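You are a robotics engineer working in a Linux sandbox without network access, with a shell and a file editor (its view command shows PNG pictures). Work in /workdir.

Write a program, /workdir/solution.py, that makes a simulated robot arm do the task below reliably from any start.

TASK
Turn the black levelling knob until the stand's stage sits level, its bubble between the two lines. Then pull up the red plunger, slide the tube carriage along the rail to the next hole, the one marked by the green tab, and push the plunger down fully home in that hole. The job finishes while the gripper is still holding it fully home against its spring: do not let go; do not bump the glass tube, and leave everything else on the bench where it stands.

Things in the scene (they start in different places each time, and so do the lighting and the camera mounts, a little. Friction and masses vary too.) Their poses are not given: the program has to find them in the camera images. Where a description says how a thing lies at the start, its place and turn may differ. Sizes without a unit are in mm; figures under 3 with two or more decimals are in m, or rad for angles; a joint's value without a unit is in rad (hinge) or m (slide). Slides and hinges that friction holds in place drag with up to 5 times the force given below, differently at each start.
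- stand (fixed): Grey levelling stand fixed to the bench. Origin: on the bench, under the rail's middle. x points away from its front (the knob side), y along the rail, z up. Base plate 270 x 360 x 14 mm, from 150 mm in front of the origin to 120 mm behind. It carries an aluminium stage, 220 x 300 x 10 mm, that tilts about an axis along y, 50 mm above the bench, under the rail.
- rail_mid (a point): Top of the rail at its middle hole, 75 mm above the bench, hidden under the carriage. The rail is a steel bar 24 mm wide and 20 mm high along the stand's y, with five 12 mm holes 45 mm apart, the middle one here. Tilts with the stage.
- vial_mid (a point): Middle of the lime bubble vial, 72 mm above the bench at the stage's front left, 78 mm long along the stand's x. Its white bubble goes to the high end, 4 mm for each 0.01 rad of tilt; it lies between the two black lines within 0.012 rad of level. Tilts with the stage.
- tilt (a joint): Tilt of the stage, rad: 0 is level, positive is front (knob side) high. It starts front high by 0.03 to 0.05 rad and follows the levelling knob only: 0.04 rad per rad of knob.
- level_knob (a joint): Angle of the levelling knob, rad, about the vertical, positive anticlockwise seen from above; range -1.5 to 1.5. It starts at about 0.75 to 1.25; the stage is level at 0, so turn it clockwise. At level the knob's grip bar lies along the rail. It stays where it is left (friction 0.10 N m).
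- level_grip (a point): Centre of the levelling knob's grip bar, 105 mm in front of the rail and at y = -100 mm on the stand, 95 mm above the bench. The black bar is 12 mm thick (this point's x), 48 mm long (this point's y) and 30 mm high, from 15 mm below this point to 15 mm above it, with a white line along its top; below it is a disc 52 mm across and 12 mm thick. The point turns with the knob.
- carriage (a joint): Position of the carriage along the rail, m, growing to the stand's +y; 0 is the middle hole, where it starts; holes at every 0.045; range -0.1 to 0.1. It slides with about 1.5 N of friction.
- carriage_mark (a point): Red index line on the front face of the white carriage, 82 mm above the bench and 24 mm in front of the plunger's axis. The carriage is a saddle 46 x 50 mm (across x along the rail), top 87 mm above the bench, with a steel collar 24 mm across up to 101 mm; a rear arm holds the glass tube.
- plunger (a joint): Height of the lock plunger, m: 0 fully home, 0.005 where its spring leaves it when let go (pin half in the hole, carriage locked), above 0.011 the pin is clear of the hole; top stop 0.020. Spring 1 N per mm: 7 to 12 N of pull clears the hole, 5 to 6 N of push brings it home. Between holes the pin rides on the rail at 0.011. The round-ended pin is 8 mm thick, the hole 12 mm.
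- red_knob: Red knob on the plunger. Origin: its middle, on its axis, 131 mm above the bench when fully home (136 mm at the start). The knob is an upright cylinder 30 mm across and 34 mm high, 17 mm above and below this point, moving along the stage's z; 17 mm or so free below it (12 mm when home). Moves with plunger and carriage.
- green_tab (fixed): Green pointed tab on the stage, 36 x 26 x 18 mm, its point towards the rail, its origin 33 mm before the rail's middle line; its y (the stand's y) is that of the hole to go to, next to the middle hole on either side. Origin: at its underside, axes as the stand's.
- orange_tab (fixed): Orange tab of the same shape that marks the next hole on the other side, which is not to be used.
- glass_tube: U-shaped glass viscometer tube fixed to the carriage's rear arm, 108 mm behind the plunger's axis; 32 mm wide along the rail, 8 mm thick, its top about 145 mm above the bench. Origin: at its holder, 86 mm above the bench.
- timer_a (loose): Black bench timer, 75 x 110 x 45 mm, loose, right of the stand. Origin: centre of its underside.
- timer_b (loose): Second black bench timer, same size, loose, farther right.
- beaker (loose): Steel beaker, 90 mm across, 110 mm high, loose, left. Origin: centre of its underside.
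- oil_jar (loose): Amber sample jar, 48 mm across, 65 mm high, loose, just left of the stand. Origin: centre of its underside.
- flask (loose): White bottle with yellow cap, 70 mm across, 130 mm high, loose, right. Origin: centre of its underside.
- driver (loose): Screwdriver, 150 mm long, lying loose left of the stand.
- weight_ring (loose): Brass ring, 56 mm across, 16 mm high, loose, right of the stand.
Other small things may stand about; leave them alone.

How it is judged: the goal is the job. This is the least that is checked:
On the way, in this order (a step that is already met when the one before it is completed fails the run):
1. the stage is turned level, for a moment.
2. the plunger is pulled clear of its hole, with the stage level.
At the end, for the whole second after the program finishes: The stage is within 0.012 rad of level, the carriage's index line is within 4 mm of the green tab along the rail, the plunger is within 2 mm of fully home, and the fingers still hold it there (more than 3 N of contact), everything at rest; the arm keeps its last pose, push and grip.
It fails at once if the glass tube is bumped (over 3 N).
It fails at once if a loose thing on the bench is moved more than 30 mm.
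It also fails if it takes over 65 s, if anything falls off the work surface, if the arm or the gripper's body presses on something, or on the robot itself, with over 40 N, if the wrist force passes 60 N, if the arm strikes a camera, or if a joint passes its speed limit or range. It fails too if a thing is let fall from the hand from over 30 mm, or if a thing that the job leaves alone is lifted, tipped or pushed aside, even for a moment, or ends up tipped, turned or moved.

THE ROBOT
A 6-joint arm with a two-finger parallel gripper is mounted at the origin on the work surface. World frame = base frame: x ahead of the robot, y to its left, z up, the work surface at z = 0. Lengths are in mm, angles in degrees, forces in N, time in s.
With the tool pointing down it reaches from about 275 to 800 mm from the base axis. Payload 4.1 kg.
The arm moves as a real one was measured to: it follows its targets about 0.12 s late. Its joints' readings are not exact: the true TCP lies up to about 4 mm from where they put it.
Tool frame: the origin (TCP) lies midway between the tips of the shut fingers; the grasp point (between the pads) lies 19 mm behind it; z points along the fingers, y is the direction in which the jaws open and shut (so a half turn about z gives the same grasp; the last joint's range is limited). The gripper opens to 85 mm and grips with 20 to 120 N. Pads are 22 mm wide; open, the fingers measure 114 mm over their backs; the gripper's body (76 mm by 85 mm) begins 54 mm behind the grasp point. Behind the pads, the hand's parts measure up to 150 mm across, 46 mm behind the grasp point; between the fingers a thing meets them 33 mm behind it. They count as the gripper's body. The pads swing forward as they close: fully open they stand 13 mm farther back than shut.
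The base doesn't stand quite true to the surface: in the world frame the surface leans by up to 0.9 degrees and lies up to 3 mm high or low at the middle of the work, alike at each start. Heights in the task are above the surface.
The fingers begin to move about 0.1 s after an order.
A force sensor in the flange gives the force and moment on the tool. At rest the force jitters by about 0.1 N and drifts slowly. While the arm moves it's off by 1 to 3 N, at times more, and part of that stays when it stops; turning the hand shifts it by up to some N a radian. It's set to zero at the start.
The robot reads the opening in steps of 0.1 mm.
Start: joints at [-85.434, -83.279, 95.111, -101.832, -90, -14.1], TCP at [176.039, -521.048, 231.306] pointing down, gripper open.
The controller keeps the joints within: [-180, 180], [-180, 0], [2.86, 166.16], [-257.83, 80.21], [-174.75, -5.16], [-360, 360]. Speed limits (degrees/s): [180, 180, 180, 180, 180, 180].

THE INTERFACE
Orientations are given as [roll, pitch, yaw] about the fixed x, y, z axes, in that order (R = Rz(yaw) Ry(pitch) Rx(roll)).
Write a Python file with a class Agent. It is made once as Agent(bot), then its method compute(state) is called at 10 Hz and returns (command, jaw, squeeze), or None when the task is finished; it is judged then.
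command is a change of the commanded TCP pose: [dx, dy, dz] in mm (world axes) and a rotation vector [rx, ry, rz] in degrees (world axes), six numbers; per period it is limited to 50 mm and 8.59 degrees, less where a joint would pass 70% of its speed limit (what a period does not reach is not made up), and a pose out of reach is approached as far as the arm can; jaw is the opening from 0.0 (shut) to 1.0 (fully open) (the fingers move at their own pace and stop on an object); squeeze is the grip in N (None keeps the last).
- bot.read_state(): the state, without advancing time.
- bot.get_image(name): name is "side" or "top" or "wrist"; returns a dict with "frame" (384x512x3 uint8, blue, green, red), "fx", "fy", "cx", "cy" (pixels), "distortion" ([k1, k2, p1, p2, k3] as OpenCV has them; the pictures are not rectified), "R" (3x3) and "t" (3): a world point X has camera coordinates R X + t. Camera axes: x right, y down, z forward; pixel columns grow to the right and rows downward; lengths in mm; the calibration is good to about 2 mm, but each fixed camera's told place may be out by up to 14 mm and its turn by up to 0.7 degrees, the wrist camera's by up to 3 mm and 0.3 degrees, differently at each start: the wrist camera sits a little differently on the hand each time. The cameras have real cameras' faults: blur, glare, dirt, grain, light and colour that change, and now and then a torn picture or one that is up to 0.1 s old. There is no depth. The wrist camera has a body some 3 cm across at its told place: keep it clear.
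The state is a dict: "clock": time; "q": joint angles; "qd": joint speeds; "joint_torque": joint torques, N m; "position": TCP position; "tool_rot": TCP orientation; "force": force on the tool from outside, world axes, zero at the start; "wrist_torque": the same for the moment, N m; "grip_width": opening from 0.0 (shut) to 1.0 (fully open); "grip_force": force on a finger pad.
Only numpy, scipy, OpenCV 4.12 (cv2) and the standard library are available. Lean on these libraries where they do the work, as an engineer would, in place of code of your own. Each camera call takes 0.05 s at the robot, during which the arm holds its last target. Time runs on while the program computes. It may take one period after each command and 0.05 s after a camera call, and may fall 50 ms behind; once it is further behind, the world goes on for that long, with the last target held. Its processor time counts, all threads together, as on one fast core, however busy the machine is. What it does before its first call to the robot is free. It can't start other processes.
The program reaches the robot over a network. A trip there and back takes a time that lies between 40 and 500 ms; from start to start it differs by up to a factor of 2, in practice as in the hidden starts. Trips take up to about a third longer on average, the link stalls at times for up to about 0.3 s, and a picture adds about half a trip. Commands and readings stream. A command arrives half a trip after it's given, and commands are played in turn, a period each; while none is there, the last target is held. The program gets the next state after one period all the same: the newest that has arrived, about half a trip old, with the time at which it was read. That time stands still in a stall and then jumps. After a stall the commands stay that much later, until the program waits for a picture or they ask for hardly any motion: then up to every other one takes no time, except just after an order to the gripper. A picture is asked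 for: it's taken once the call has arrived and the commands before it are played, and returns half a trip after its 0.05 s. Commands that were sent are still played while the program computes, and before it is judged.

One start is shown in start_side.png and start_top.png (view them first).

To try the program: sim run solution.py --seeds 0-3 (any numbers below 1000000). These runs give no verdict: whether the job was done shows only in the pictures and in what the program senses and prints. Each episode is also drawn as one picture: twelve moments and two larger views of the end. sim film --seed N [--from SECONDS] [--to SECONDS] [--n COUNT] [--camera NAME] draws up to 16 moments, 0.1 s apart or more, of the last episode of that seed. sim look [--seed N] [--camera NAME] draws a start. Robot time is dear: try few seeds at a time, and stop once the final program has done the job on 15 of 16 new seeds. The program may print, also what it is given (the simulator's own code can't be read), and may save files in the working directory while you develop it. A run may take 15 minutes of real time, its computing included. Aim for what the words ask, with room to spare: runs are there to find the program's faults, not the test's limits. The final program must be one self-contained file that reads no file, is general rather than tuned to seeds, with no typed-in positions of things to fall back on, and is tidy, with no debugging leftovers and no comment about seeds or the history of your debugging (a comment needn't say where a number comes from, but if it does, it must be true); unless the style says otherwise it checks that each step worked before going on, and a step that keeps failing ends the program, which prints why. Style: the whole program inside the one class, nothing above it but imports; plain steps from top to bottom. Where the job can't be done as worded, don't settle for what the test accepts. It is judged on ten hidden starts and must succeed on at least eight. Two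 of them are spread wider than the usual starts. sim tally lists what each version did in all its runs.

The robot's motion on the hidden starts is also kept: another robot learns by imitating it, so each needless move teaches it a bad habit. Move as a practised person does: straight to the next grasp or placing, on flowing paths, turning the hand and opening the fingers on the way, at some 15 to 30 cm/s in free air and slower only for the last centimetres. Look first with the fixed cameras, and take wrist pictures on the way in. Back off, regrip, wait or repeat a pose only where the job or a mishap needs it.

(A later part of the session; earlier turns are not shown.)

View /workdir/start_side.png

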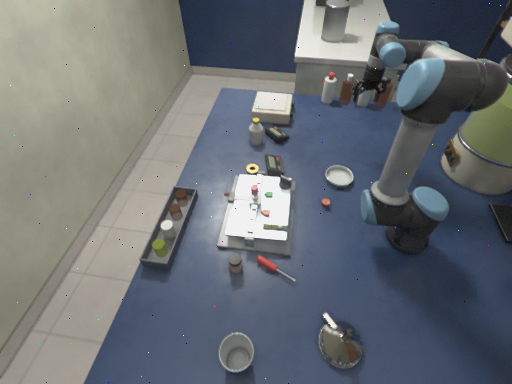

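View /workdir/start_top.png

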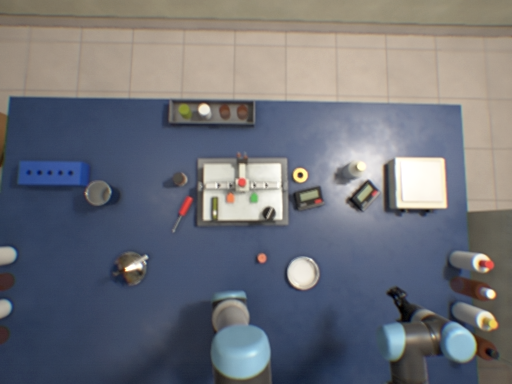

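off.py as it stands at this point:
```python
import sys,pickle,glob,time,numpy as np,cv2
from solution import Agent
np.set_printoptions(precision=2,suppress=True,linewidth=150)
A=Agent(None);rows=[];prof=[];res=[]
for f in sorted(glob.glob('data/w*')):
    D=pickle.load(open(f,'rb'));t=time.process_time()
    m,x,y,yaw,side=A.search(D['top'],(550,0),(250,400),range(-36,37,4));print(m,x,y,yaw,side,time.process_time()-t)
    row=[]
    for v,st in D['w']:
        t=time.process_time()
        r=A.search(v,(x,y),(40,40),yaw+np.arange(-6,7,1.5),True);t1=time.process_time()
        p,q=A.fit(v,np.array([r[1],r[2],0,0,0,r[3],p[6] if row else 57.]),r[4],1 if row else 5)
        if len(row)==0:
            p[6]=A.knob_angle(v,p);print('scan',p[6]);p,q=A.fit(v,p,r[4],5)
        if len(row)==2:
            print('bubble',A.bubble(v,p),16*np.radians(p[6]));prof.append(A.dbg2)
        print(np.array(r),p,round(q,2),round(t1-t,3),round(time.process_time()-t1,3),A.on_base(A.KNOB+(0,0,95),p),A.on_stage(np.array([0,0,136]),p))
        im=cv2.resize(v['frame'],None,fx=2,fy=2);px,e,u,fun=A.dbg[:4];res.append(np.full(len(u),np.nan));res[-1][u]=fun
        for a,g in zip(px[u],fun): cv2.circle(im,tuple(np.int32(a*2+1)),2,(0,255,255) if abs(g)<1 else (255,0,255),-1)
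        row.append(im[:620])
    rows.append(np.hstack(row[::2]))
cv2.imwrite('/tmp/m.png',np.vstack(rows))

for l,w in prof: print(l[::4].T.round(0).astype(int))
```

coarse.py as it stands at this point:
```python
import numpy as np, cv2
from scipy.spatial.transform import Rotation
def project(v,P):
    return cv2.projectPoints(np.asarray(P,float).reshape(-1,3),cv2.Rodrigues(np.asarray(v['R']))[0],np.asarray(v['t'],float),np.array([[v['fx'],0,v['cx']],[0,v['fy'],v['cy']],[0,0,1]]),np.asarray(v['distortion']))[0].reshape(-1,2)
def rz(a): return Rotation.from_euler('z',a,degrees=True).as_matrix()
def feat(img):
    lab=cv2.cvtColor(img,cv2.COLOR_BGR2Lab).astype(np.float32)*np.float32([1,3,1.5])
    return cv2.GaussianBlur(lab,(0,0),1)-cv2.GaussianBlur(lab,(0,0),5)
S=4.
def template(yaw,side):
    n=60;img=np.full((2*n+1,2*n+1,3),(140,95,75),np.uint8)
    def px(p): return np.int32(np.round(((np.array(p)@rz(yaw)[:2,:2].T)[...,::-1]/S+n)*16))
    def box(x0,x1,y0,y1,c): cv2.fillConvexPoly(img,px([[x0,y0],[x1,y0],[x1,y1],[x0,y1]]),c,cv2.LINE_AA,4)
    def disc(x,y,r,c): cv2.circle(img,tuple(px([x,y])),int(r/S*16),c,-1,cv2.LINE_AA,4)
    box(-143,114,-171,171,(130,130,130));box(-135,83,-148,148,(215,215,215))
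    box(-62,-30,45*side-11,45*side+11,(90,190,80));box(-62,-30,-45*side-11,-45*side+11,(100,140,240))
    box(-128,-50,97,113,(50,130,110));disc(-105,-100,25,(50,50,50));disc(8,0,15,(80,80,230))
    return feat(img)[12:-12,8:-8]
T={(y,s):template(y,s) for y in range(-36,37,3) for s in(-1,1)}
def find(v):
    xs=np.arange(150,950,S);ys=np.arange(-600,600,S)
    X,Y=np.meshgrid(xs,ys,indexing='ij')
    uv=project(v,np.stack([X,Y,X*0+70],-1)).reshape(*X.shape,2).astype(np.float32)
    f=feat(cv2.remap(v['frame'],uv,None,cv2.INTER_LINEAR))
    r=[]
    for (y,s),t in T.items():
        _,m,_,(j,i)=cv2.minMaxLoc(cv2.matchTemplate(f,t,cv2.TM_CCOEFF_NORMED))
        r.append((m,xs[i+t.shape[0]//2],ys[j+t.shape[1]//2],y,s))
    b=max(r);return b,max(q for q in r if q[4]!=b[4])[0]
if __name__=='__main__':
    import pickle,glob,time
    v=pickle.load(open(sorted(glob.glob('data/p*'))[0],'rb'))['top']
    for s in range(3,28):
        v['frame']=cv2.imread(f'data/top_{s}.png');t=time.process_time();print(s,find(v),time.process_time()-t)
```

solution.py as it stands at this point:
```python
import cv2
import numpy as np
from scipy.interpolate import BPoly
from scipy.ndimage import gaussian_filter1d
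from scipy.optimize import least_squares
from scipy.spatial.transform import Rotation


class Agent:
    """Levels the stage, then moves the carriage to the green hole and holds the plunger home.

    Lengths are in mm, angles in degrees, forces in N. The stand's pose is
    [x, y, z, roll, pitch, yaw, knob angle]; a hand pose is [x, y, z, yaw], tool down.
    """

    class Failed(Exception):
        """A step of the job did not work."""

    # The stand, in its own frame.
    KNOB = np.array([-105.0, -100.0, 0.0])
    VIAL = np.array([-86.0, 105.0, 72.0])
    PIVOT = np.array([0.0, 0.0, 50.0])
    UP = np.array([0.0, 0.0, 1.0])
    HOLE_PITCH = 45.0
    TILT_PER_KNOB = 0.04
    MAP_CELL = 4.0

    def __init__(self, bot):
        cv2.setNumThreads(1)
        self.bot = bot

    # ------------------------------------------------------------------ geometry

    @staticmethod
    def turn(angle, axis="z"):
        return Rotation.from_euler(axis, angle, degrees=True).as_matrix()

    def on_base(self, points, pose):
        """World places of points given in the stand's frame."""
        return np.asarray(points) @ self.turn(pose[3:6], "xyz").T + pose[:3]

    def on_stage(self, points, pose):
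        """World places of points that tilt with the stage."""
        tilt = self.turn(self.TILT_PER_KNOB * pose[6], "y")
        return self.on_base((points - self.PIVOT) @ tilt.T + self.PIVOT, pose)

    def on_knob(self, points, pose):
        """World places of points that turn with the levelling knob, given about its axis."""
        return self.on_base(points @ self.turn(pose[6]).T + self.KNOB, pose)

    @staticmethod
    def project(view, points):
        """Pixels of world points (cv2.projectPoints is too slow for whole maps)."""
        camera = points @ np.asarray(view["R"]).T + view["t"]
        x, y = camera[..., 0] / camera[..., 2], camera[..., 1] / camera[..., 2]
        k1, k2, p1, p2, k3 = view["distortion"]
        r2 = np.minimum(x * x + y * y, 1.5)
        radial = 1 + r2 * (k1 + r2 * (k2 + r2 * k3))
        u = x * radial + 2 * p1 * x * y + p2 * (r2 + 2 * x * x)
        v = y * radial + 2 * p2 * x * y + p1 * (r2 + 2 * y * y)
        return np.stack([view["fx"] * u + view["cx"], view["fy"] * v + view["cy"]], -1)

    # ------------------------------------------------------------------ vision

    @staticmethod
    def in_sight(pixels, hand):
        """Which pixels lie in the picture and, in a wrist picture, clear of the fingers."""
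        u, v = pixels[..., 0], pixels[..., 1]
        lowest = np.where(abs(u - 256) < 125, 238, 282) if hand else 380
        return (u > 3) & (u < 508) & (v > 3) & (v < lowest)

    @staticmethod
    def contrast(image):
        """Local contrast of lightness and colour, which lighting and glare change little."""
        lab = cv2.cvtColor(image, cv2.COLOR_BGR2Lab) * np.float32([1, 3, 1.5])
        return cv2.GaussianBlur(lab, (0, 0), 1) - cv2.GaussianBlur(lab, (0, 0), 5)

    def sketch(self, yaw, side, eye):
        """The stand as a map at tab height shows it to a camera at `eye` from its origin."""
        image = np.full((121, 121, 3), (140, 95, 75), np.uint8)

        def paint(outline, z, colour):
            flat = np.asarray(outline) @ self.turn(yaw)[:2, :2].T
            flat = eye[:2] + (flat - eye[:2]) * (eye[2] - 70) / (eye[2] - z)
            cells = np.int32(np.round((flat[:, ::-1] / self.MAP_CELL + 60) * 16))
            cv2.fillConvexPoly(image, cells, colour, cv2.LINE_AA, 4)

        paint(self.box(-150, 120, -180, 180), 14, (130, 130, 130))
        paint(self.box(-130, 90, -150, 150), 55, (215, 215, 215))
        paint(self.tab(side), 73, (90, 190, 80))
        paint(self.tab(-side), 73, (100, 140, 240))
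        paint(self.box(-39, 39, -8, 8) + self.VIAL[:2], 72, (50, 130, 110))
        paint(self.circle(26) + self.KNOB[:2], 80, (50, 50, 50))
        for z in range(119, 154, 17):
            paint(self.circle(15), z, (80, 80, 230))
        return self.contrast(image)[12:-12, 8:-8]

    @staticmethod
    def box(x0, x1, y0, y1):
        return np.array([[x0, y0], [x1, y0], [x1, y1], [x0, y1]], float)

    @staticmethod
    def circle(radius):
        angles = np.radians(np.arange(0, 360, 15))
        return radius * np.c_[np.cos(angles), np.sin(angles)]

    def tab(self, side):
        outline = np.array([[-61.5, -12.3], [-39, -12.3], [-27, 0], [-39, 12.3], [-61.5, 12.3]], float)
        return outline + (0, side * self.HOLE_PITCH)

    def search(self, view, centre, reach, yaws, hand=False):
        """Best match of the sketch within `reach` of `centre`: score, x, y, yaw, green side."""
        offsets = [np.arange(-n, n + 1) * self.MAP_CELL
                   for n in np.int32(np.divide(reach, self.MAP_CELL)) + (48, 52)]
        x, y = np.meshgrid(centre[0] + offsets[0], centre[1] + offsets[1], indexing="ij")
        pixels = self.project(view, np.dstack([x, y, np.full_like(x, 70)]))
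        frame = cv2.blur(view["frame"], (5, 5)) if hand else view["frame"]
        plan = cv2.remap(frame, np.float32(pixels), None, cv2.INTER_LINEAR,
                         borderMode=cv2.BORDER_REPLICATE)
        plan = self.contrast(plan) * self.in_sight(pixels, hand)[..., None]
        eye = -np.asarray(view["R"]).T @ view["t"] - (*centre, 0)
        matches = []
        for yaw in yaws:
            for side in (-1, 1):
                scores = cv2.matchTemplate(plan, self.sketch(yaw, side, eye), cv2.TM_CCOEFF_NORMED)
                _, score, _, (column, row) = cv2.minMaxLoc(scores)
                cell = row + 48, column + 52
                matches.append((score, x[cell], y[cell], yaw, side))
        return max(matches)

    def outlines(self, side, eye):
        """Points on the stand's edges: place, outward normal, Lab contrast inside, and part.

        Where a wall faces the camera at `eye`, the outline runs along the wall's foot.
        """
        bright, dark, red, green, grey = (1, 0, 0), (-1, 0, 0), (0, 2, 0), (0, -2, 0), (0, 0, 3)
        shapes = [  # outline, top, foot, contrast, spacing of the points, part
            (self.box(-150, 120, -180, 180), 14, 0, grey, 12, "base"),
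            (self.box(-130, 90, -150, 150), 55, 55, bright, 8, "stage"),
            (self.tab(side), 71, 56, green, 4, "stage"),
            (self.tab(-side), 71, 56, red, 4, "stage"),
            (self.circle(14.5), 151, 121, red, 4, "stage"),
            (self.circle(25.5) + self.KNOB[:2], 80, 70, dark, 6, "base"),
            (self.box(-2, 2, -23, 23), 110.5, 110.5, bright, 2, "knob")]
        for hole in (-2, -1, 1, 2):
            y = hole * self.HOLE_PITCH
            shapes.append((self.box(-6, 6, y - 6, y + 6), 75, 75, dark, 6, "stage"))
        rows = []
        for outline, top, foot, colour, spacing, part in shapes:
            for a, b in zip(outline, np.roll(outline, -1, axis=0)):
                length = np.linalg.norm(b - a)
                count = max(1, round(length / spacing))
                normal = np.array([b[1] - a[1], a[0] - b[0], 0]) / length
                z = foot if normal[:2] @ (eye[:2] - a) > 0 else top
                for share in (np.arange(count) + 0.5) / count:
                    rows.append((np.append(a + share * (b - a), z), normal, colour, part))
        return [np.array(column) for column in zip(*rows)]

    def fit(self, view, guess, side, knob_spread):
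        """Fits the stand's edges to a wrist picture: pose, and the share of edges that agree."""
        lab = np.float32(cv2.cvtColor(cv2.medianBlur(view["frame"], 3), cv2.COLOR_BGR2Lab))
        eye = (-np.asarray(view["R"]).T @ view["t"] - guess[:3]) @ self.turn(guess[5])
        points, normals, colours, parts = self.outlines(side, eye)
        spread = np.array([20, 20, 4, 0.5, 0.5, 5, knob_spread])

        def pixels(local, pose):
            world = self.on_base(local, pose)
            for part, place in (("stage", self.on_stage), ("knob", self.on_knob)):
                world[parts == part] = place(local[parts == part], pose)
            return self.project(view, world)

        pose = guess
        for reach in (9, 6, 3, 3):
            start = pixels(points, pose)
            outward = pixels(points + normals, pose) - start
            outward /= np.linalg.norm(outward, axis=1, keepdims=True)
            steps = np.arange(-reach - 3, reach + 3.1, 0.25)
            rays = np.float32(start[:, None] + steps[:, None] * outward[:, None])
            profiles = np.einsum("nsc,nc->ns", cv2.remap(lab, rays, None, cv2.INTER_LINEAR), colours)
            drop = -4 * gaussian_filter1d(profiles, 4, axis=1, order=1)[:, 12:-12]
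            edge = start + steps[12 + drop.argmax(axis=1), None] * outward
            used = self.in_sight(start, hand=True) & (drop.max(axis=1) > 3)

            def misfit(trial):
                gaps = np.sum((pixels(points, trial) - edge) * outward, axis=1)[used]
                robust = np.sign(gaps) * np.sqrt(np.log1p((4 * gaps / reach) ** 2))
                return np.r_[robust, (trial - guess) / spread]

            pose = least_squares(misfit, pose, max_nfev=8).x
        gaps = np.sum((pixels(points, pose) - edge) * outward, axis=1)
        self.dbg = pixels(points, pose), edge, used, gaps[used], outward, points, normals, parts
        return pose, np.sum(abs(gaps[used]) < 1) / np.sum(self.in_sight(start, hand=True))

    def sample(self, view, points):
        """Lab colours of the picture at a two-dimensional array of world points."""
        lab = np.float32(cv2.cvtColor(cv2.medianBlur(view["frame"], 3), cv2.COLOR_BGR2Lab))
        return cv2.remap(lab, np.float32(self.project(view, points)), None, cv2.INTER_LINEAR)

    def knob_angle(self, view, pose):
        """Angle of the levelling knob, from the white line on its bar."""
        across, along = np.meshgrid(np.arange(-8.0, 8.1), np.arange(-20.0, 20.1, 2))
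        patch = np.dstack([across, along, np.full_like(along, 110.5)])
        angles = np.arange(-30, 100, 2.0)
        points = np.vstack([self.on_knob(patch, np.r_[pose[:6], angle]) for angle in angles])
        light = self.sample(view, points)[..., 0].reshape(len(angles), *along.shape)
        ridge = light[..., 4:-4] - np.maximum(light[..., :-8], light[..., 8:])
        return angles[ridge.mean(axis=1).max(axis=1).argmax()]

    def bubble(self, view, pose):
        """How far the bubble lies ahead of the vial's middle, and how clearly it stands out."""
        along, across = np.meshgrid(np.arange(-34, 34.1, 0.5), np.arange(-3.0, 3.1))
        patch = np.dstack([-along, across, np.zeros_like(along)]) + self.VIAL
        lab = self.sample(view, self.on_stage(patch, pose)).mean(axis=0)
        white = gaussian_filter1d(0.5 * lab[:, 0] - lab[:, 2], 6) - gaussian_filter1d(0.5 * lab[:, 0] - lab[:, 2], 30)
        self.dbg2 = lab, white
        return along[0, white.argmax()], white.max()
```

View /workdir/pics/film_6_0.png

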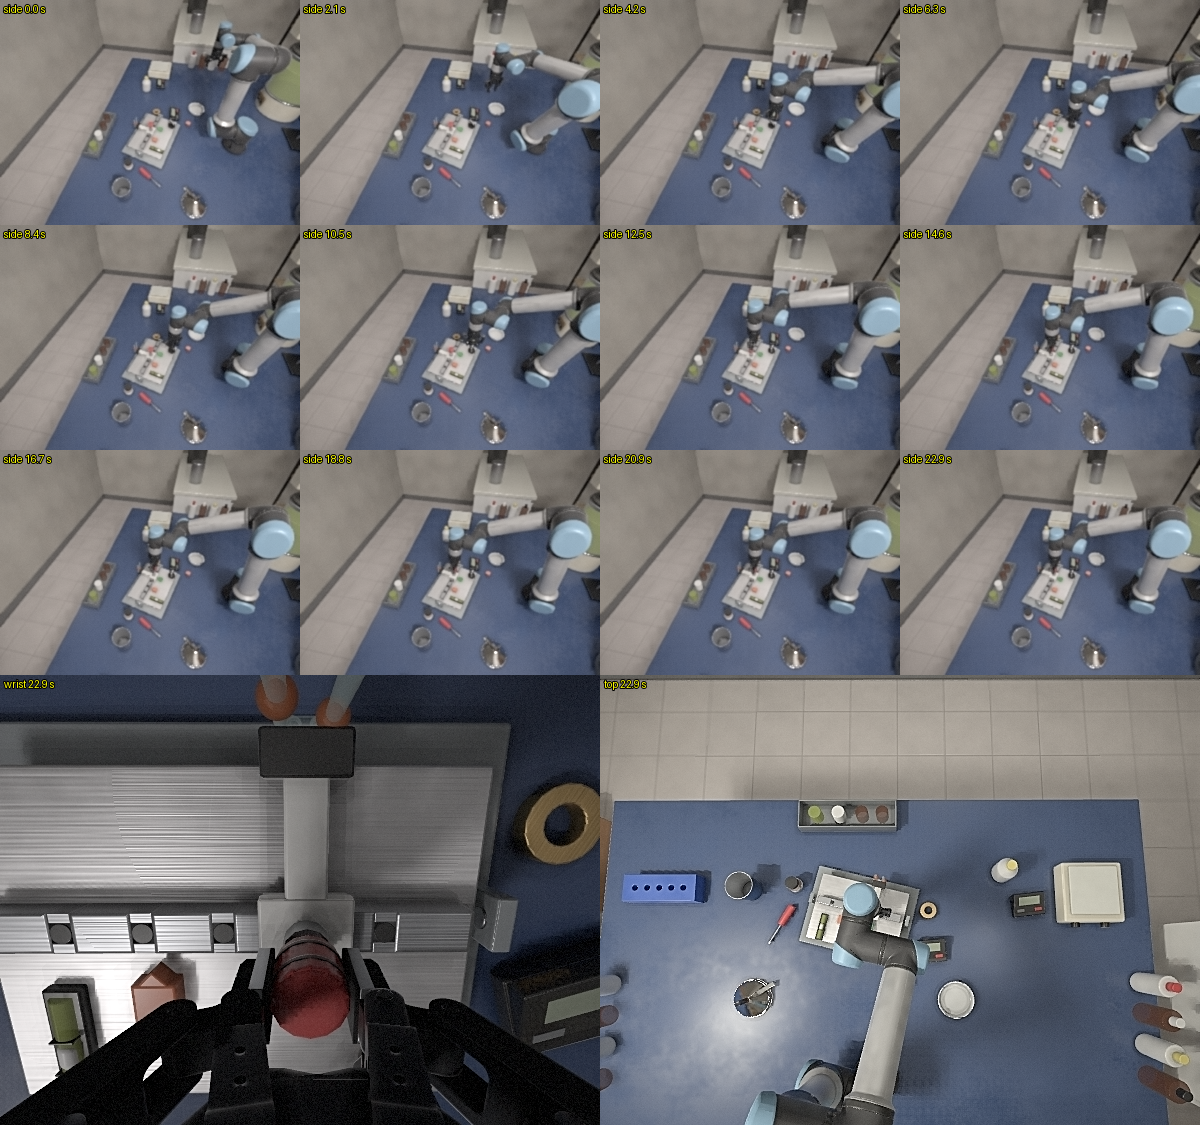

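```bash
cd /workdir; cat > solution.py <<'E'
import cv2
import numpy as np
from scipy.interpolate import BPoly
from scipy.ndimage import gaussian_filter1d
from scipy.optimize import least_squares
from scipy.spatial.transform import Rotation


class Agent:
    """Levels the stage, moves the carriage to the green hole and holds the plunger home.

    Lengths are in mm, angles in degrees, forces in N. The stand's pose is
    [x, y, z, roll, pitch, yaw, knob angle]; the hand's is [x, y, z, yaw], tool down.
    The steps are generators that yield one command each period.
    """

    class Failed(Exception):
        """A step of the job did not work."""

    # The stand's build, in its own frame.
    KNOB = np.array([-105.0, -100.0, 0.0])
    VIAL = np.array([-86.0, 105.0, 72.0])
    PIVOT = np.array([0.0, 0.0, 50.0])
    HOLE_PITCH = 45.0
    BAR_WIDTH = 12.0
    PLUNGER_WIDTH = 30.0
    TILT_PER_KNOB = 0.04
    USUAL_KNOB_ANGLE = 57.0
    BUBBLE_PER_KNOB = 0.28

    # Heights of the TCP above the bench.
    LOOK_HEIGHT = 188.0
    BAR_HEIGHT = 89.0
    PLUNGER_HEIGHT = 119.0

    # Lifts of the hand from where it took the plunger.
    PIN_CLEAR = 11.0
    PIN_ENTERED = 3.5
    PIN_PRESSED = -6.4

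    JAW_OPEN = 52.0
    LIGHT_GRIP = 20.0
    FIRM_GRIP = 45.0
    FINGER_STIFFNESS = 35.0  # N/mm, sideways
    MAP_CELL = 4.0
    TRIES = 3

    def __init__(self, bot):
        cv2.setNumThreads(1)
        self.bot = bot
        self.steps = self.job()
        self.state = None
        self.hand = None  # the commanded pose
        self.jaw = self.JAW_OPEN
        self.squeeze = self.LIGHT_GRIP
        self.tare = np.zeros(3)
        self.stand = None
        self.side = None  # the sign of the green tab's y on the stand
        self.aim_error = 0.0  # the wrist camera's error along the jaws, felt at the knob

    def compute(self, state):
        self.state = state
        try:
            return next(self.steps, None)
        except self.Failed as reason:
            print(f"Stopped: {reason}.")
            return None

    # ------------------------------------------------------------------ the job

    def job(self):
        self.hand = np.r_[self.state["position"], self.state["tool_rot"][2]]
        self.find_stand()
        yield from self.level_stage()
        yield from self.take_plunger()
        yield from self.pull_plunger()
        yield from self.slide_to_green_hole()
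        yield from self.push_plunger_home()

    def find_stand(self):
        """Finds the stand roughly, anywhere on the bench ahead, with a fixed camera."""
        for camera in ("top", "top", "side", "top"):
            view = self.bot.get_image(camera)
            score, x, y, yaw, self.side = self.search(
                view, centre=(550, 0), reach=(250, 400), yaws=np.arange(-36, 37, 4))
            if score > 0.4:
                self.stand = np.array([x, y, 0, 0, 0, yaw, self.USUAL_KNOB_ANGLE])
                return
        raise self.Failed("the fixed cameras do not show the stand")

    def level_stage(self):
        """Turns the knob level and checks the bubble on the way to the plunger."""
        for _ in range(self.TRIES):
            yield from self.look_at_knob()
            if not (yield from self.turn_knob()):
                continue
            bubble = yield from self.look_at_stage()
            if bubble is None:
                print("The bubble cannot be made out; the bar was felt to lie along the rail.")
                return
            if abs(bubble) < 3.5:
                print(f"Level: the bubble is {abs(bubble):.1f} mm from the middle.")
                return
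            self.stand[6] = bubble / self.BUBBLE_PER_KNOB
        raise self.Failed("the stage could not be levelled")

    def look_at_knob(self):
        """Goes above the knob and measures the stand's pose and the knob's angle."""
        above = self.on_base(self.KNOB + (0, 0, self.LOOK_HEIGHT), self.stand)
        bend = np.r_[above[:2], max(above[2], self.hand[2])]
        yield from self.move([bend, above], self.bar_yaw(self.stand[6]), speed=290, ramp=6)
        yield from self.hold(2)
        for _ in range(self.TRIES):
            view = self.bot.get_image("wrist")
            _, x, y, yaw, side = self.search(
                view, self.stand[:2], (48, 48), self.stand[5] + np.arange(-6, 7, 1.5), wrist=True)
            pose, _ = self.fit(view, np.array([x, y, 0, 0, 0, yaw, self.stand[6]]), side)
            pose[6] = self.knob_angle(view, pose)
            pose, agreement = self.fit(view, pose, side)
            if agreement > 0.45:
                self.stand, self.side = pose, side
                return
        raise self.Failed("the wrist camera does not show the stand clearly at the knob")

    def turn_knob(self):
        """Takes the bar, turns it along the rail and lets go; tells whether it followed."""
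        grasp = self.on_base(self.KNOB + (0, 0, self.BAR_HEIGHT), self.stand)
        yield from self.descend(grasp, self.bar_yaw(self.stand[6]))
        turned = False
        if (yield from self.close_on(self.BAR_WIDTH)):
            self.aim_error = (self.unloaded_place() - grasp) @ self.jaw_axis(self.hand[3])
            self.squeeze = self.FIRM_GRIP
            start, end = self.hand[3], self.bar_yaw(0)
            for share in self.progress(abs(end - start) / 60, ramp=4):
                x, y, _ = self.unloaded_place()
                yield from self.step([x, y, grasp[2], start + share * (end - start)])
            for _ in range(15):
                turned = abs(self.state["tool_rot"][2] - end) < 3 and self.holds(self.BAR_WIDTH)
                if turned:
                    self.stand[6] = 0
                    break
                yield from self.step(np.r_[self.unloaded_place()[:2], self.hand[2:]])
        yield from self.let_go()
        return turned

    def look_at_stage(self):
        """Swings towards the plunger, measures the stand again and returns the bubble's offset."""
        viewpoint = self.on_base((-40, -15, self.LOOK_HEIGHT), self.stand)
        bend = np.r_[self.hand[:2], viewpoint[2]]
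        yield from self.move([bend, viewpoint], self.stand[5], speed=250, ramp=4)
        yield from self.hold(2)
        measured = False
        for _ in range(self.TRIES):
            view = self.bot.get_image("wrist")
            pose, agreement = self.fit(view, self.stand, self.side)
            if agreement > 0.45:
                self.stand, measured = pose, True
                offset, clearness = self.bubble(view, pose)
                if clearness > 7:
                    return offset
        if not measured:
            raise self.Failed("the wrist camera does not show the stand clearly at the plunger")
        return None

    def take_plunger(self):
        """Grips the red knob with the jaws along the rail."""
        for _ in range(self.TRIES):
            grasp = self.on_base((0, self.aim_error, self.PLUNGER_HEIGHT), self.stand)
            yield from self.descend(grasp, self.stand[5])
            if (yield from self.close_on(self.PLUNGER_WIDTH)):
                self.grasp = np.r_[self.unloaded_place()[:2], grasp[2]]
                return
            yield from self.let_go()
            yield from self.look_at_stage()
        raise self.Failed("the red knob could not be gripped")

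    def pull_plunger(self):
        """Pulls until the spring's force shows that the pin is clear of its hole."""
        for lift in self.PIN_CLEAR + np.array([0, 1.5, 3]):
            yield from self.move([self.from_grasp(0, lift)], speed=35, ramp=2)
            yield from self.arrive(within=2)
            if self.load()[2] < -7 and self.holds(self.PLUNGER_WIDTH):
                return
        raise self.Failed("the plunger did not come clear of its hole")

    def slide_to_green_hole(self):
        """Slides one hole along and lowers the pin until its tip is felt to enter the hole."""
        lift = self.hand[2] - self.grasp[2]
        for extra in (0, 2, -2):
            travel = self.side * (self.HOLE_PITCH + extra)
            yield from self.move([self.from_grasp(travel, lift)], speed=75, ramp=3)
            yield from self.move([self.from_grasp(travel, self.PIN_ENTERED)], speed=35, ramp=2)
            arrived = yield from self.arrive(within=1.8)
            if arrived and self.load()[2] < 5:
                self.travel = travel
                return
            yield from self.move([self.from_grasp(travel, lift)], speed=35, ramp=2)
        raise self.Failed("the pin did not enter the green hole")

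    def push_plunger_home(self):
        """Pushes until the force exceeds the spring's, so that the plunger is on its stop."""
        for lift in self.PIN_PRESSED - np.arange(0, 3, 0.5):
            yield from self.move([self.from_grasp(self.travel, lift)], speed=25, ramp=3)
            yield from self.arrive(within=3)
            yield from self.come_to_rest()
            push = self.load()[2]
            if push > 10:
                break
        else:
            raise self.Failed("the plunger's stop was not felt")
        _, travel, height = (self.state["position"] - self.grasp) @ self.turn(self.stand[3:6], "xyz")
        if height > -3.5 or not self.holds(self.PLUNGER_WIDTH):
            raise self.Failed("the plunger is not held fully home")
        print(f"Done: carriage moved {travel:+.1f} mm, plunger held {-height:.1f} mm "
              f"below its rest with {push:.0f} N.")

    # ------------------------------------------------------------------ arm and gripper

    def step(self, target):
        change = target - self.hand
        self.hand = self.hand + change
        yield [*change[:3], 0, 0, change[3]], self.jaw / 85, self.squeeze

    def hold(self, periods):
        for _ in range(periods):
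            yield from self.step(self.hand)

    @staticmethod
    def progress(seconds, ramp):
        """Share of a move done after each period, easing in and out over `ramp` periods."""
        cruise = np.ones(max(1, int(np.ceil(10 * seconds))))
        pace = np.convolve(cruise, np.hanning(ramp + 2)[1:-1])
        return np.cumsum(pace) / pace.sum()

    def move(self, points, yaw=None, *, speed, ramp):
        """Follows the Bezier curve from the hand to the last point, turning on the way."""
        start = self.hand[3]
        swing = 0 if yaw is None else yaw - start
        curve = BPoly(np.array([self.hand[:3], *points])[:, None], [0, 1])
        times = np.linspace(0, 1, 100)
        lengths = np.r_[0, np.cumsum(np.linalg.norm(np.diff(curve(times), axis=0), axis=1))]
        for share in self.progress(max(lengths[-1] / speed, abs(swing) / 80), ramp):
            place = curve(np.interp(share * lengths[-1], lengths, times))
            yield from self.step(np.r_[place, start + share * swing])

    def descend(self, grasp, yaw):
        """Curves down to a grasp, upright for the last centimetres."""
        bends = [np.r_[grasp[:2], self.hand[2]], grasp + (0, 0, 40)]
        yield from self.move([*bends, grasp], yaw, speed=200, ramp=4)

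    def arrive(self, within):
        """Waits for the readings to reach the commanded place; tells whether they did."""
        for _ in range(20):
            if np.linalg.norm(self.state["position"] - self.hand[:3]) < within:
                return True
            yield from self.hold(1)
        return False

    def come_to_rest(self):
        """Waits until fresh readings of place and force have stopped changing."""
        for _ in range(20):
            before = self.state
            yield from self.hold(2)
            if (self.state["clock"] - before["clock"] > 0.12
                    and np.linalg.norm(self.state["position"] - before["position"]) < 0.2
                    and np.linalg.norm(self.state["force"] - before["force"]) < 1.5):
                return

    def close_on(self, width):
        """Shuts the fingers lightly, zeroing the force before they touch; tells if they hold."""
        self.jaw, self.squeeze = 0, self.LIGHT_GRIP
        held = 0
        for _ in range(25):
            if self.state["grip_width"] * 85 > width + 12:
                self.tare = self.state["force"]
            clock = self.state["clock"]
            yield from self.hold(1)
            held = held + (self.state["clock"] > clock) if self.holds(width) else 0
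            if held == 2:
                return True
        return False

    def let_go(self):
        self.jaw, self.squeeze = self.JAW_OPEN, self.LIGHT_GRIP
        yield from self.hold(2)

    def holds(self, width):
        return abs(self.state["grip_width"] * 85 - width) < 3 and self.state["grip_force"] > 8

    def load(self):
        return self.state["force"] - self.tare

    def unloaded_place(self):
        """Where the hand would have to be for the thing it holds not to push on it."""
        return self.state["position"] + self.load() / self.FINGER_STIFFNESS

    # ------------------------------------------------------------------ geometry

    @staticmethod
    def turn(angle, axes="z"):
        return Rotation.from_euler(axes, angle, degrees=True).as_matrix()

    def jaw_axis(self, yaw):
        """The jaws' line, pointing left as the wrist camera sees it."""
        return self.turn(yaw)[:, 1]

    def bar_yaw(self, knob_angle):
        """The hand's yaw that puts the jaws across the knob's bar."""
        return self.stand[5] + knob_angle - 90

    def from_grasp(self, travel, lift):
        """The place `travel` along the rail and `lift` above where the plunger was taken."""
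        return self.grasp + self.turn(self.stand[3:6], "xyz") @ (0, travel, lift)

    def on_base(self, points, pose):
        """World places of points given in the stand's frame."""
        return np.asarray(points) @ self.turn(pose[3:6], "xyz").T + pose[:3]

    def on_stage(self, points, pose):
        """World places of points that tilt with the stage."""
        tilt = self.turn(self.TILT_PER_KNOB * pose[6], "y")
        return self.on_base((points - self.PIVOT) @ tilt.T + self.PIVOT, pose)

    def on_knob(self, points, pose):
        """World places of points that turn with the levelling knob, given about its axis."""
        return self.on_base(points @ self.turn(pose[6]).T + self.KNOB, pose)

    @staticmethod
    def box(x0, x1, y0, y1):
        return np.array([[x0, y0], [x1, y0], [x1, y1], [x0, y1]], float)

    @staticmethod
    def circle(radius):
        angles = np.radians(np.arange(0, 360, 15))
        return radius * np.c_[np.cos(angles), np.sin(angles)]

    def tab(self, side):
        outline = np.array([[-61.5, -12.3], [-39, -12.3], [-27, 0], [-39, 12.3], [-61.5, 12.3]])
        return outline + (0, side * self.HOLE_PITCH)

    # ------------------------------------------------------------------ vision

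    @staticmethod
    def project(view, points):
        matrix = np.array([[view["fx"], 0, view["cx"]], [0, view["fy"], view["cy"]], [0, 0, 1]])
        pixels, _ = cv2.projectPoints(points.reshape(-1, 3), cv2.Rodrigues(view["R"])[0],
                                      view["t"], matrix, view["distortion"])
        return pixels.reshape(*points.shape[:-1], 2)

    @staticmethod
    def eye(view):
        return -view["R"].T @ view["t"]

    @staticmethod
    def in_sight(pixels, wrist):
        """Which pixels lie in the picture and, in a wrist picture, clear of the fingers."""
        u, v = pixels[..., 0], pixels[..., 1]
        lowest = np.where(abs(u - 256) < 125, 238, 282) if wrist else 380
        return (u > 3) & (u < 508) & (v > 3) & (v < lowest)

    @staticmethod
    def colours_at(view, pixels):
        """Lab colours at a two-dimensional array of pixels."""
        lab = cv2.cvtColor(cv2.medianBlur(view["frame"], 3), cv2.COLOR_BGR2Lab)
        return cv2.remap(np.float32(lab), np.float32(pixels), None, cv2.INTER_LINEAR,
                         borderMode=cv2.BORDER_REPLICATE)

    @staticmethod
    def contrast(image):
        """Local contrast of lightness and colour, which lighting and glare change little."""
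        lab = cv2.cvtColor(image, cv2.COLOR_BGR2Lab) * np.float32([1, 3, 1.5])
        return cv2.GaussianBlur(lab, (0, 0), 1) - cv2.GaussianBlur(lab, (0, 0), 5)

    def sketch(self, yaw, side, eye):
        """The stand as a map 70 mm above the bench shows it to a camera at `eye` from it."""
        image = np.full((121, 121, 3), (140, 95, 75), np.uint8)
        shapes = [  # outline, height, colour
            (self.box(-150, 120, -180, 180), 14, (130, 130, 130)),
            (self.box(-130, 90, -150, 150), 55, (215, 215, 215)),
            (self.tab(side), 73, (90, 190, 80)),
            (self.tab(-side), 73, (100, 140, 240)),
            (self.box(-39, 39, -8, 8) + self.VIAL[:2], 72, (50, 130, 110)),
            (self.circle(26) + self.KNOB[:2], 80, (50, 50, 50)),
            *((self.circle(15), z, (80, 80, 230)) for z in (119, 136, 153))]
        rotation = self.turn(yaw)[:2, :2]
        for outline, z, colour in shapes:
            flat = eye[:2] + (outline @ rotation.T - eye[:2]) * (eye[2] - 70) / (eye[2] - z)
            cells = np.int32(np.round((flat[:, ::-1] / self.MAP_CELL + 60) * 16))
            cv2.fillConvexPoly(image, cells, colour, cv2.LINE_AA, shift=4)
        return self.contrast(image)[12:-12, 8:-8]

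    def search(self, view, centre, reach, yaws, wrist=False):
        """Best match of the sketch within `reach` of `centre`: score, x, y, yaw, green side."""
        half_sketch = np.array([48, 52])
        rows, columns = np.int32(np.divide(reach, self.MAP_CELL)) + half_sketch
        x, y = np.mgrid[-rows:rows + 1, -columns:columns + 1] * self.MAP_CELL
        x, y = x + centre[0], y + centre[1]
        pixels = self.project(view, np.dstack([x, y, np.full_like(x, 70)]))
        frame = cv2.blur(view["frame"], (5, 5)) if wrist else view["frame"]
        plan = cv2.remap(frame, np.float32(pixels), None, cv2.INTER_LINEAR,
                         borderMode=cv2.BORDER_REPLICATE)
        plan = self.contrast(plan) * self.in_sight(pixels, wrist)[..., None]
        eye = self.eye(view) - (*centre, 0)
        matches = []
        for yaw in yaws:
            for side in (-1, 1):
                scores = cv2.matchTemplate(plan, self.sketch(yaw, side, eye), cv2.TM_CCOEFF_NORMED)
                _, score, _, corner = cv2.minMaxLoc(scores)
                cell = tuple(corner[::-1] + half_sketch)
                matches.append((score, x[cell], y[cell], yaw, side))
        return max(matches)

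    def outlines(self, side, eye):
        """Points on the stand's edges: place, outward normal, Lab contrast inside, and part.

        Where a wall faces the camera at `eye`, the outline runs along the wall's foot.
        """
        bright, dark, red, green, grey = (1, 0, 0), (-1, 0, 0), (0, 2, 0), (0, -2, 0), (0, 0, 3)
        holes = self.HOLE_PITCH * np.array([-2, -1, 1, 2])
        shapes = [  # outline, top, foot, contrast, spacing of the points, part
            (self.box(-150, 120, -180, 180), 14, 0, grey, 12, "base"),
            (self.box(-130, 90, -150, 150), 55, 55, bright, 8, "stage"),
            (self.tab(side), 71, 56, green, 4, "stage"),
            (self.tab(-side), 71, 56, red, 4, "stage"),
            (self.circle(14.5), 151, 121, red, 4, "stage"),
            (self.circle(25.5) + self.KNOB[:2], 80, 70, dark, 6, "base"),
            (self.box(-2, 2, -23, 23), 110.5, 110.5, bright, 2, "knob"),
            *((self.box(-6, 6, y - 6, y + 6), 75, 75, dark, 6, "stage") for y in holes)]
        rows = []
        for outline, top, foot, colour, spacing, part in shapes:
            for a, b in zip(outline, np.roll(outline, -1, axis=0)):
                length = np.linalg.norm(b - a)
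                count = max(1, round(length / spacing))
                normal = np.array([b[1] - a[1], a[0] - b[0], 0]) / length
                z = foot if normal[:2] @ (eye[:2] - a) > 0 else top
                for share in (np.arange(count) + 0.5) / count:
                    rows.append((np.append(a + share * (b - a), z), normal, colour, part))
        return [np.array(column) for column in zip(*rows)]

    def fit(self, view, guess, side):
        """Fits the stand's edges to a wrist picture: pose, and the share of edges that agree."""
        eye = (self.eye(view) - guess[:3]) @ self.turn(guess[5])
        points, normals, colours, parts = self.outlines(side, eye)
        spread = np.array([20, 20, 4, 0.5, 0.5, 5, 4])

        def pixels(local, pose):
            world = self.on_base(local, pose)
            for part, place in (("stage", self.on_stage), ("knob", self.on_knob)):
                world[parts == part] = place(local[parts == part], pose)
            return self.project(view, world)

        def gaps(pose):
            return np.sum((pixels(points, pose) - edges) * outward, axis=1)[found]

        def misfit(pose):
            scaled = 4 * gaps(pose) / reach
            return np.r_[np.sign(scaled) * np.sqrt(np.log1p(scaled ** 2)), (pose - guess) / spread]

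        pose = guess
        for reach in (9, 6, 3, 3):
            expected = pixels(points, pose)
            outward = pixels(points + normals, pose) - expected
            outward /= np.linalg.norm(outward, axis=1, keepdims=True)
            steps = np.arange(-reach - 3, reach + 3.1, 0.25)
            rays = self.colours_at(view, expected[:, None] + steps[:, None] * outward[:, None])
            profiles = np.einsum("nsc,nc->ns", rays, colours)
            drop = -4 * gaussian_filter1d(profiles, 4, axis=1, order=1)[:, 12:-12]
            edges = expected + steps[12 + drop.argmax(axis=1), None] * outward
            visible = self.in_sight(expected, wrist=True)
            found = visible & (drop.max(axis=1) > 3)
            pose = least_squares(misfit, pose, max_nfev=6).x
        return pose, np.sum(abs(gaps(pose)) < 1) / max(visible.sum(), 1)

    def knob_angle(self, view, pose):
        """Angle of the levelling knob, from the white line on its bar."""
        across, along = np.meshgrid(np.arange(-8.0, 8.1), np.arange(-20.0, 20.1, 4))
        patch = np.dstack([across, along, np.full_like(along, 110.5)])
        angles = np.arange(-70, 100, 2.0)
        points = np.vstack([self.on_knob(patch, np.r_[pose[:6], angle]) for angle in angles])
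        light = self.colours_at(view, self.project(view, points))[..., 0]
        light = light.reshape(len(angles), *along.shape)
        ridge = light[..., 4:-4] - np.maximum(light[..., :-8], light[..., 8:])
        return angles[ridge.mean(axis=1).max(axis=1).argmax()]

    def bubble(self, view, pose):
        """How far the bubble lies in front of the vial's middle, and how clearly it stands out."""
        along, across = np.meshgrid(np.arange(-34, 34.1, 0.5), np.arange(-3.0, 3.1))
        patch = np.dstack([-along, across, np.zeros_like(along)]) + self.VIAL
        lab = self.colours_at(view, self.project(view, self.on_stage(patch, pose))).mean(axis=0)
        whiteness = 0.5 * lab[:, 0] - lab[:, 2]
        peak = gaussian_filter1d(whiteness, 7) - gaussian_filter1d(whiteness, 30)
        return along[0, peak.argmax()], peak.max()
E
cat > devtail.py <<'E'


import pickle, time
Base = Agent
class Agent(Base):
    def __init__(s, bot):
        super().__init__(bot); s.log=[]; s.views=[]; s.name=f'/workdir/data/r{time.time():.3f}.pk'; s.phase=''
        outer=s
        class B:
            def get_image(_, n):
                v=bot.get_image(n); outer.views.append((n,v)); return v
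        s.bot=B(); np.set_printoptions(precision=2,suppress=True,linewidth=160)
    def compute(s, st):
        r=super().compute(st)
        g=s.steps.gi_yieldfrom if r else None; names=[]
        while g is not None: names.append(g.__name__); g=g.gi_yieldfrom
        s.log.append((st,s.hand.copy(),s.tare.copy(),names))
        if r is None:
            pickle.dump((s.log,s.views),open(s.name,'wb'))
            out={}
            for st,h,t,n in s.log[:-1]:
                k=n[1] if n[0]=='level_stage' else n[0]
                out.setdefault(k,[]).append((st['clock'],np.linalg.norm(st['force']-t)))
            print('aim',round(s.aim_error,2),' '.join(f'{k[:9]}@{v[0][0]:.1f}/{max(f for _,f in v):.0f}N' for k,v in out.items()), 'endF', st['force']-s.tare, s.name[-10:])
        return r
    def search(s,*a,**k):
        r=super().search(*a,**k); print('search',np.array(r)); return r
    def fit(s,*a):
        r=super().fit(*a); print('fit',r[0],round(r[1],2)); return r
    def bubble(s,*a):
        r=super().bubble(*a); print('bubble',np.array(r)); return r
E
cat > off.py <<'E'
import pickle,glob,time,numpy as np,cv2
from solution import Agent
np.set_printoptions(precision=2,suppress=True,linewidth=150)
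A=Agent(None)
for f in sorted(glob.glob('data/p*')):
    D=pickle.load(open(f,'rb'))
    for n in('top','side'):
        t=time.process_time();print(n,np.array(A.search(D[n],(550,0),(250,400),range(-36,37,4))),time.process_time()-t)
v=D['top'];print([type(x) for x in v.values()])
o=[]
for s in range(3,28):
    v['frame']=cv2.imread(f'data/top_{s}.png');o.append(A.search(v,(550,0),(250,400),range(-36,37,4))[0])
print(np.array(o))
for f in sorted(glob.glob('data/w*')):
    D=pickle.load(open(f,'rb'));x,y,yaw,side=D['pose'];v=D['w'][0][0];t=time.process_time()
    r=A.search(v,(x,y),(48,48),yaw+np.arange(-6,7,1.5),True)
    p,q=A.fit(v,np.array([r[1],r[2],0,0,0,r[3],57.]),r[4]);p[6]=A.knob_angle(v,p);p,q=A.fit(v,p,side);print(np.array(r),p,q,time.process_time()-t)
E
python off.py; cat solution.py devtail.py > dev.py; sim run dev.py --seeds 1-4
```

```text
top [  0.57 518.   160.    12.    -1.  ] 0.3848973899999999
side [  0.62 526.   144.    12.    -1.  ] 0.2817926070000001
top [  0.66 554.    56.   -12.    -1.  ] 0.27979025699999993
side [  0.63 542.    68.   -12.    -1.  ] 0.2774618150000001
[<class 'numpy.ndarray'>, <class 'float'>, <class 'float'>, <class 'float'>, <class 'float'>, <class 'numpy.ndarray'>, <class 'numpy.ndarray'>, <class 'numpy.ndarray'>]
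[0.66 0.54 0.63 0.6  0.66 0.59 0.71 0.69 0.66 0.47 0.61 0.66 0.69 0.68 0.65 0.66 0.61 0.6  0.62 0.7  0.68 0.69 0.65 0.63 0.67]
[  0.52 538.   140.    10.5   -1.  ] [530.02 144.41   5.16   0.62  -0.06  12.79  67.41] 0.7343173431734318 0.18502737000000025
[  0.55 550.    48.   -15.    -1.  ] [546.93  51.29   5.27   0.55   0.46 -14.09  52.47] 0.7335766423357665 0.18913056299999909
[  0.45 550.   -36.   -13.5   -1.  ] [547.35 -30.2    2.29   0.25   0.53 -12.1   60.63] 0.6654676258992805 0.19346145499999956
seed 1: ran (14.49 s, 0.47 s of it while the program computed)
  peaks (forces smoothed over 0.04 s; joint_speed as a share of its limit): {'wrist_N': 22.49, 'joint_speed': 0.38}
  printed:
    search [  0.57 518.   160.    12.    -1.  ]
    search [  0.51 538.   140.    10.5   -1.  ]
    fit [529.97 144.34   5.05   0.59  -0.02  12.78  67.24] 0.72
    fit [529.96 144.38   5.     0.61  -0.03  12.78  67.42] 0.73
    fit [529.27 144.69   3.61   0.41  -0.1   12.68   1.3 ] 0.7
    bubble [ 0.5 15.6]
    Level: the bubble is 0.5 mm from the middle.
    Done: carriage moved -44.4 mm, plunger held 5.3 mm below its rest with 20 N.
    aim -1.06 look_at_k@0.0/5N turn_knob@3.4/12N look_at_s@7.0/6N take_plun@8.7/3N pull_plun@10.1/9N slide_to_@10.7/14N push_plun@12.1/23N endF [-9.66  4.73 20.02] 873.257.pk
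seed 2: ran (14.48 s, 0.47 s of it while the program computed)
  peaks (forces smoothed over 0.04 s; joint_speed as a share of its limit): {'wrist_N': 18.16, 'joint_speed': 0.38}
  printed:
    search [  0.66 562.   -24.   -12.    -1.  ]
    search [  0.45 550.   -32.   -10.5   -1.  ]
    fit [547.31 -30.2    2.33   0.23   0.58 -12.12  60.55] 0.66
    fit [547.2  -30.17   2.35   0.25   0.65 -12.12  60.62] 0.65
    fit [548.24 -30.43   1.19   0.17   0.12 -12.05   0.59] 0.75
    bubble [-1.  31.6]
    Level: the bubble is 1.0 mm from the middle.
    Done: carriage moved -44.8 mm, plunger held 5.3 mm below its rest with 17 N.
    aim 1.35 look_at_k@0.0/2N turn_knob@3.0/12N look_at_s@6.6/4N take_plun@8.3/1N pull_plun@9.9/10N slide_to_@10.6/13N push_plun@12.0/19N endF [-5.5   3.28 17.26] 873.249.pk
seed 3: ran (14.04 s, 0.48 s of it while the program computed)
  peaks (forces smoothed over 0.04 s; joint_speed as a share of its limit): {'wrist_N': 22.69, 'joint_speed': 0.38}
  printed:
    search [  0.64 554.   -56.     4.    -1.  ]
    search [  0.45 554.   -52.     2.5   -1.  ]
    fit [552.47 -51.38   3.24   0.42   0.35   2.13  61.73] 0.76
    fit [552.45 -51.36   3.28   0.44   0.37   2.15  61.73] 0.74
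    fit [553.24 -50.13   2.52   0.53   0.18   2.01   1.41] 0.67
    bubble [-1.5  41.83]
    Level: the bubble is 1.5 mm from the middle.
    Done: carriage moved -44.6 mm, plunger held 5.2 mm below its rest with 21 N.
    aim 0.95 look_at_k@0.0/2N turn_knob@2.8/13N look_at_s@6.2/6N take_plun@7.9/2N pull_plun@9.4/9N slide_to_@10.1/14N push_plun@11.5/23N endF [-7.93  7.09 20.83] 873.511.pk
seed 4: ran (14.19 s, 0.47 s of it while the program computed)
  peaks (forces smoothed over 0.04 s; joint_speed as a share of its limit): {'wrist_N': 22.97, 'joint_speed': 0.38}
  printed:
    search [  0.71 538.   -64.   -12.    -1.  ]
    search [  0.52 554.   -72.   -12.    -1.  ]
    fit [550.26 -69.05  -0.57   0.54   0.24 -12.05  64.67] 0.78
    fit [550.24 -69.02  -0.6    0.55   0.24 -12.05  64.72] 0.74
    fit [550.98 -68.33  -1.22   0.49   0.29 -12.15   0.97] 0.7
    bubble [-0.5  31.69]
    Level: the bubble is 0.5 mm from the middle.
    Done: carriage moved -44.6 mm, plunger held 5.2 mm below its rest with 21 N.
    aim 1.02 look_at_k@0.0/2N turn_knob@2.8/13N look_at_s@6.5/7N take_plun@8.2/2N pull_plun@9.7/10N slide_to_@10.4/13N push_plun@11.8/23N endF [-7.7   6.3  20.72] 873.579.pk
seed 1 drawn, picture: /workdir/pics/film_10_1.png
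seed 2 drawn, picture: /workdir/pics/film_10_2.png
seed 3 drawn, picture: /workdir/pics/film_10_3.png
seed 4 drawn, picture: /workdir/pics/film_10_4.png
4 run
```

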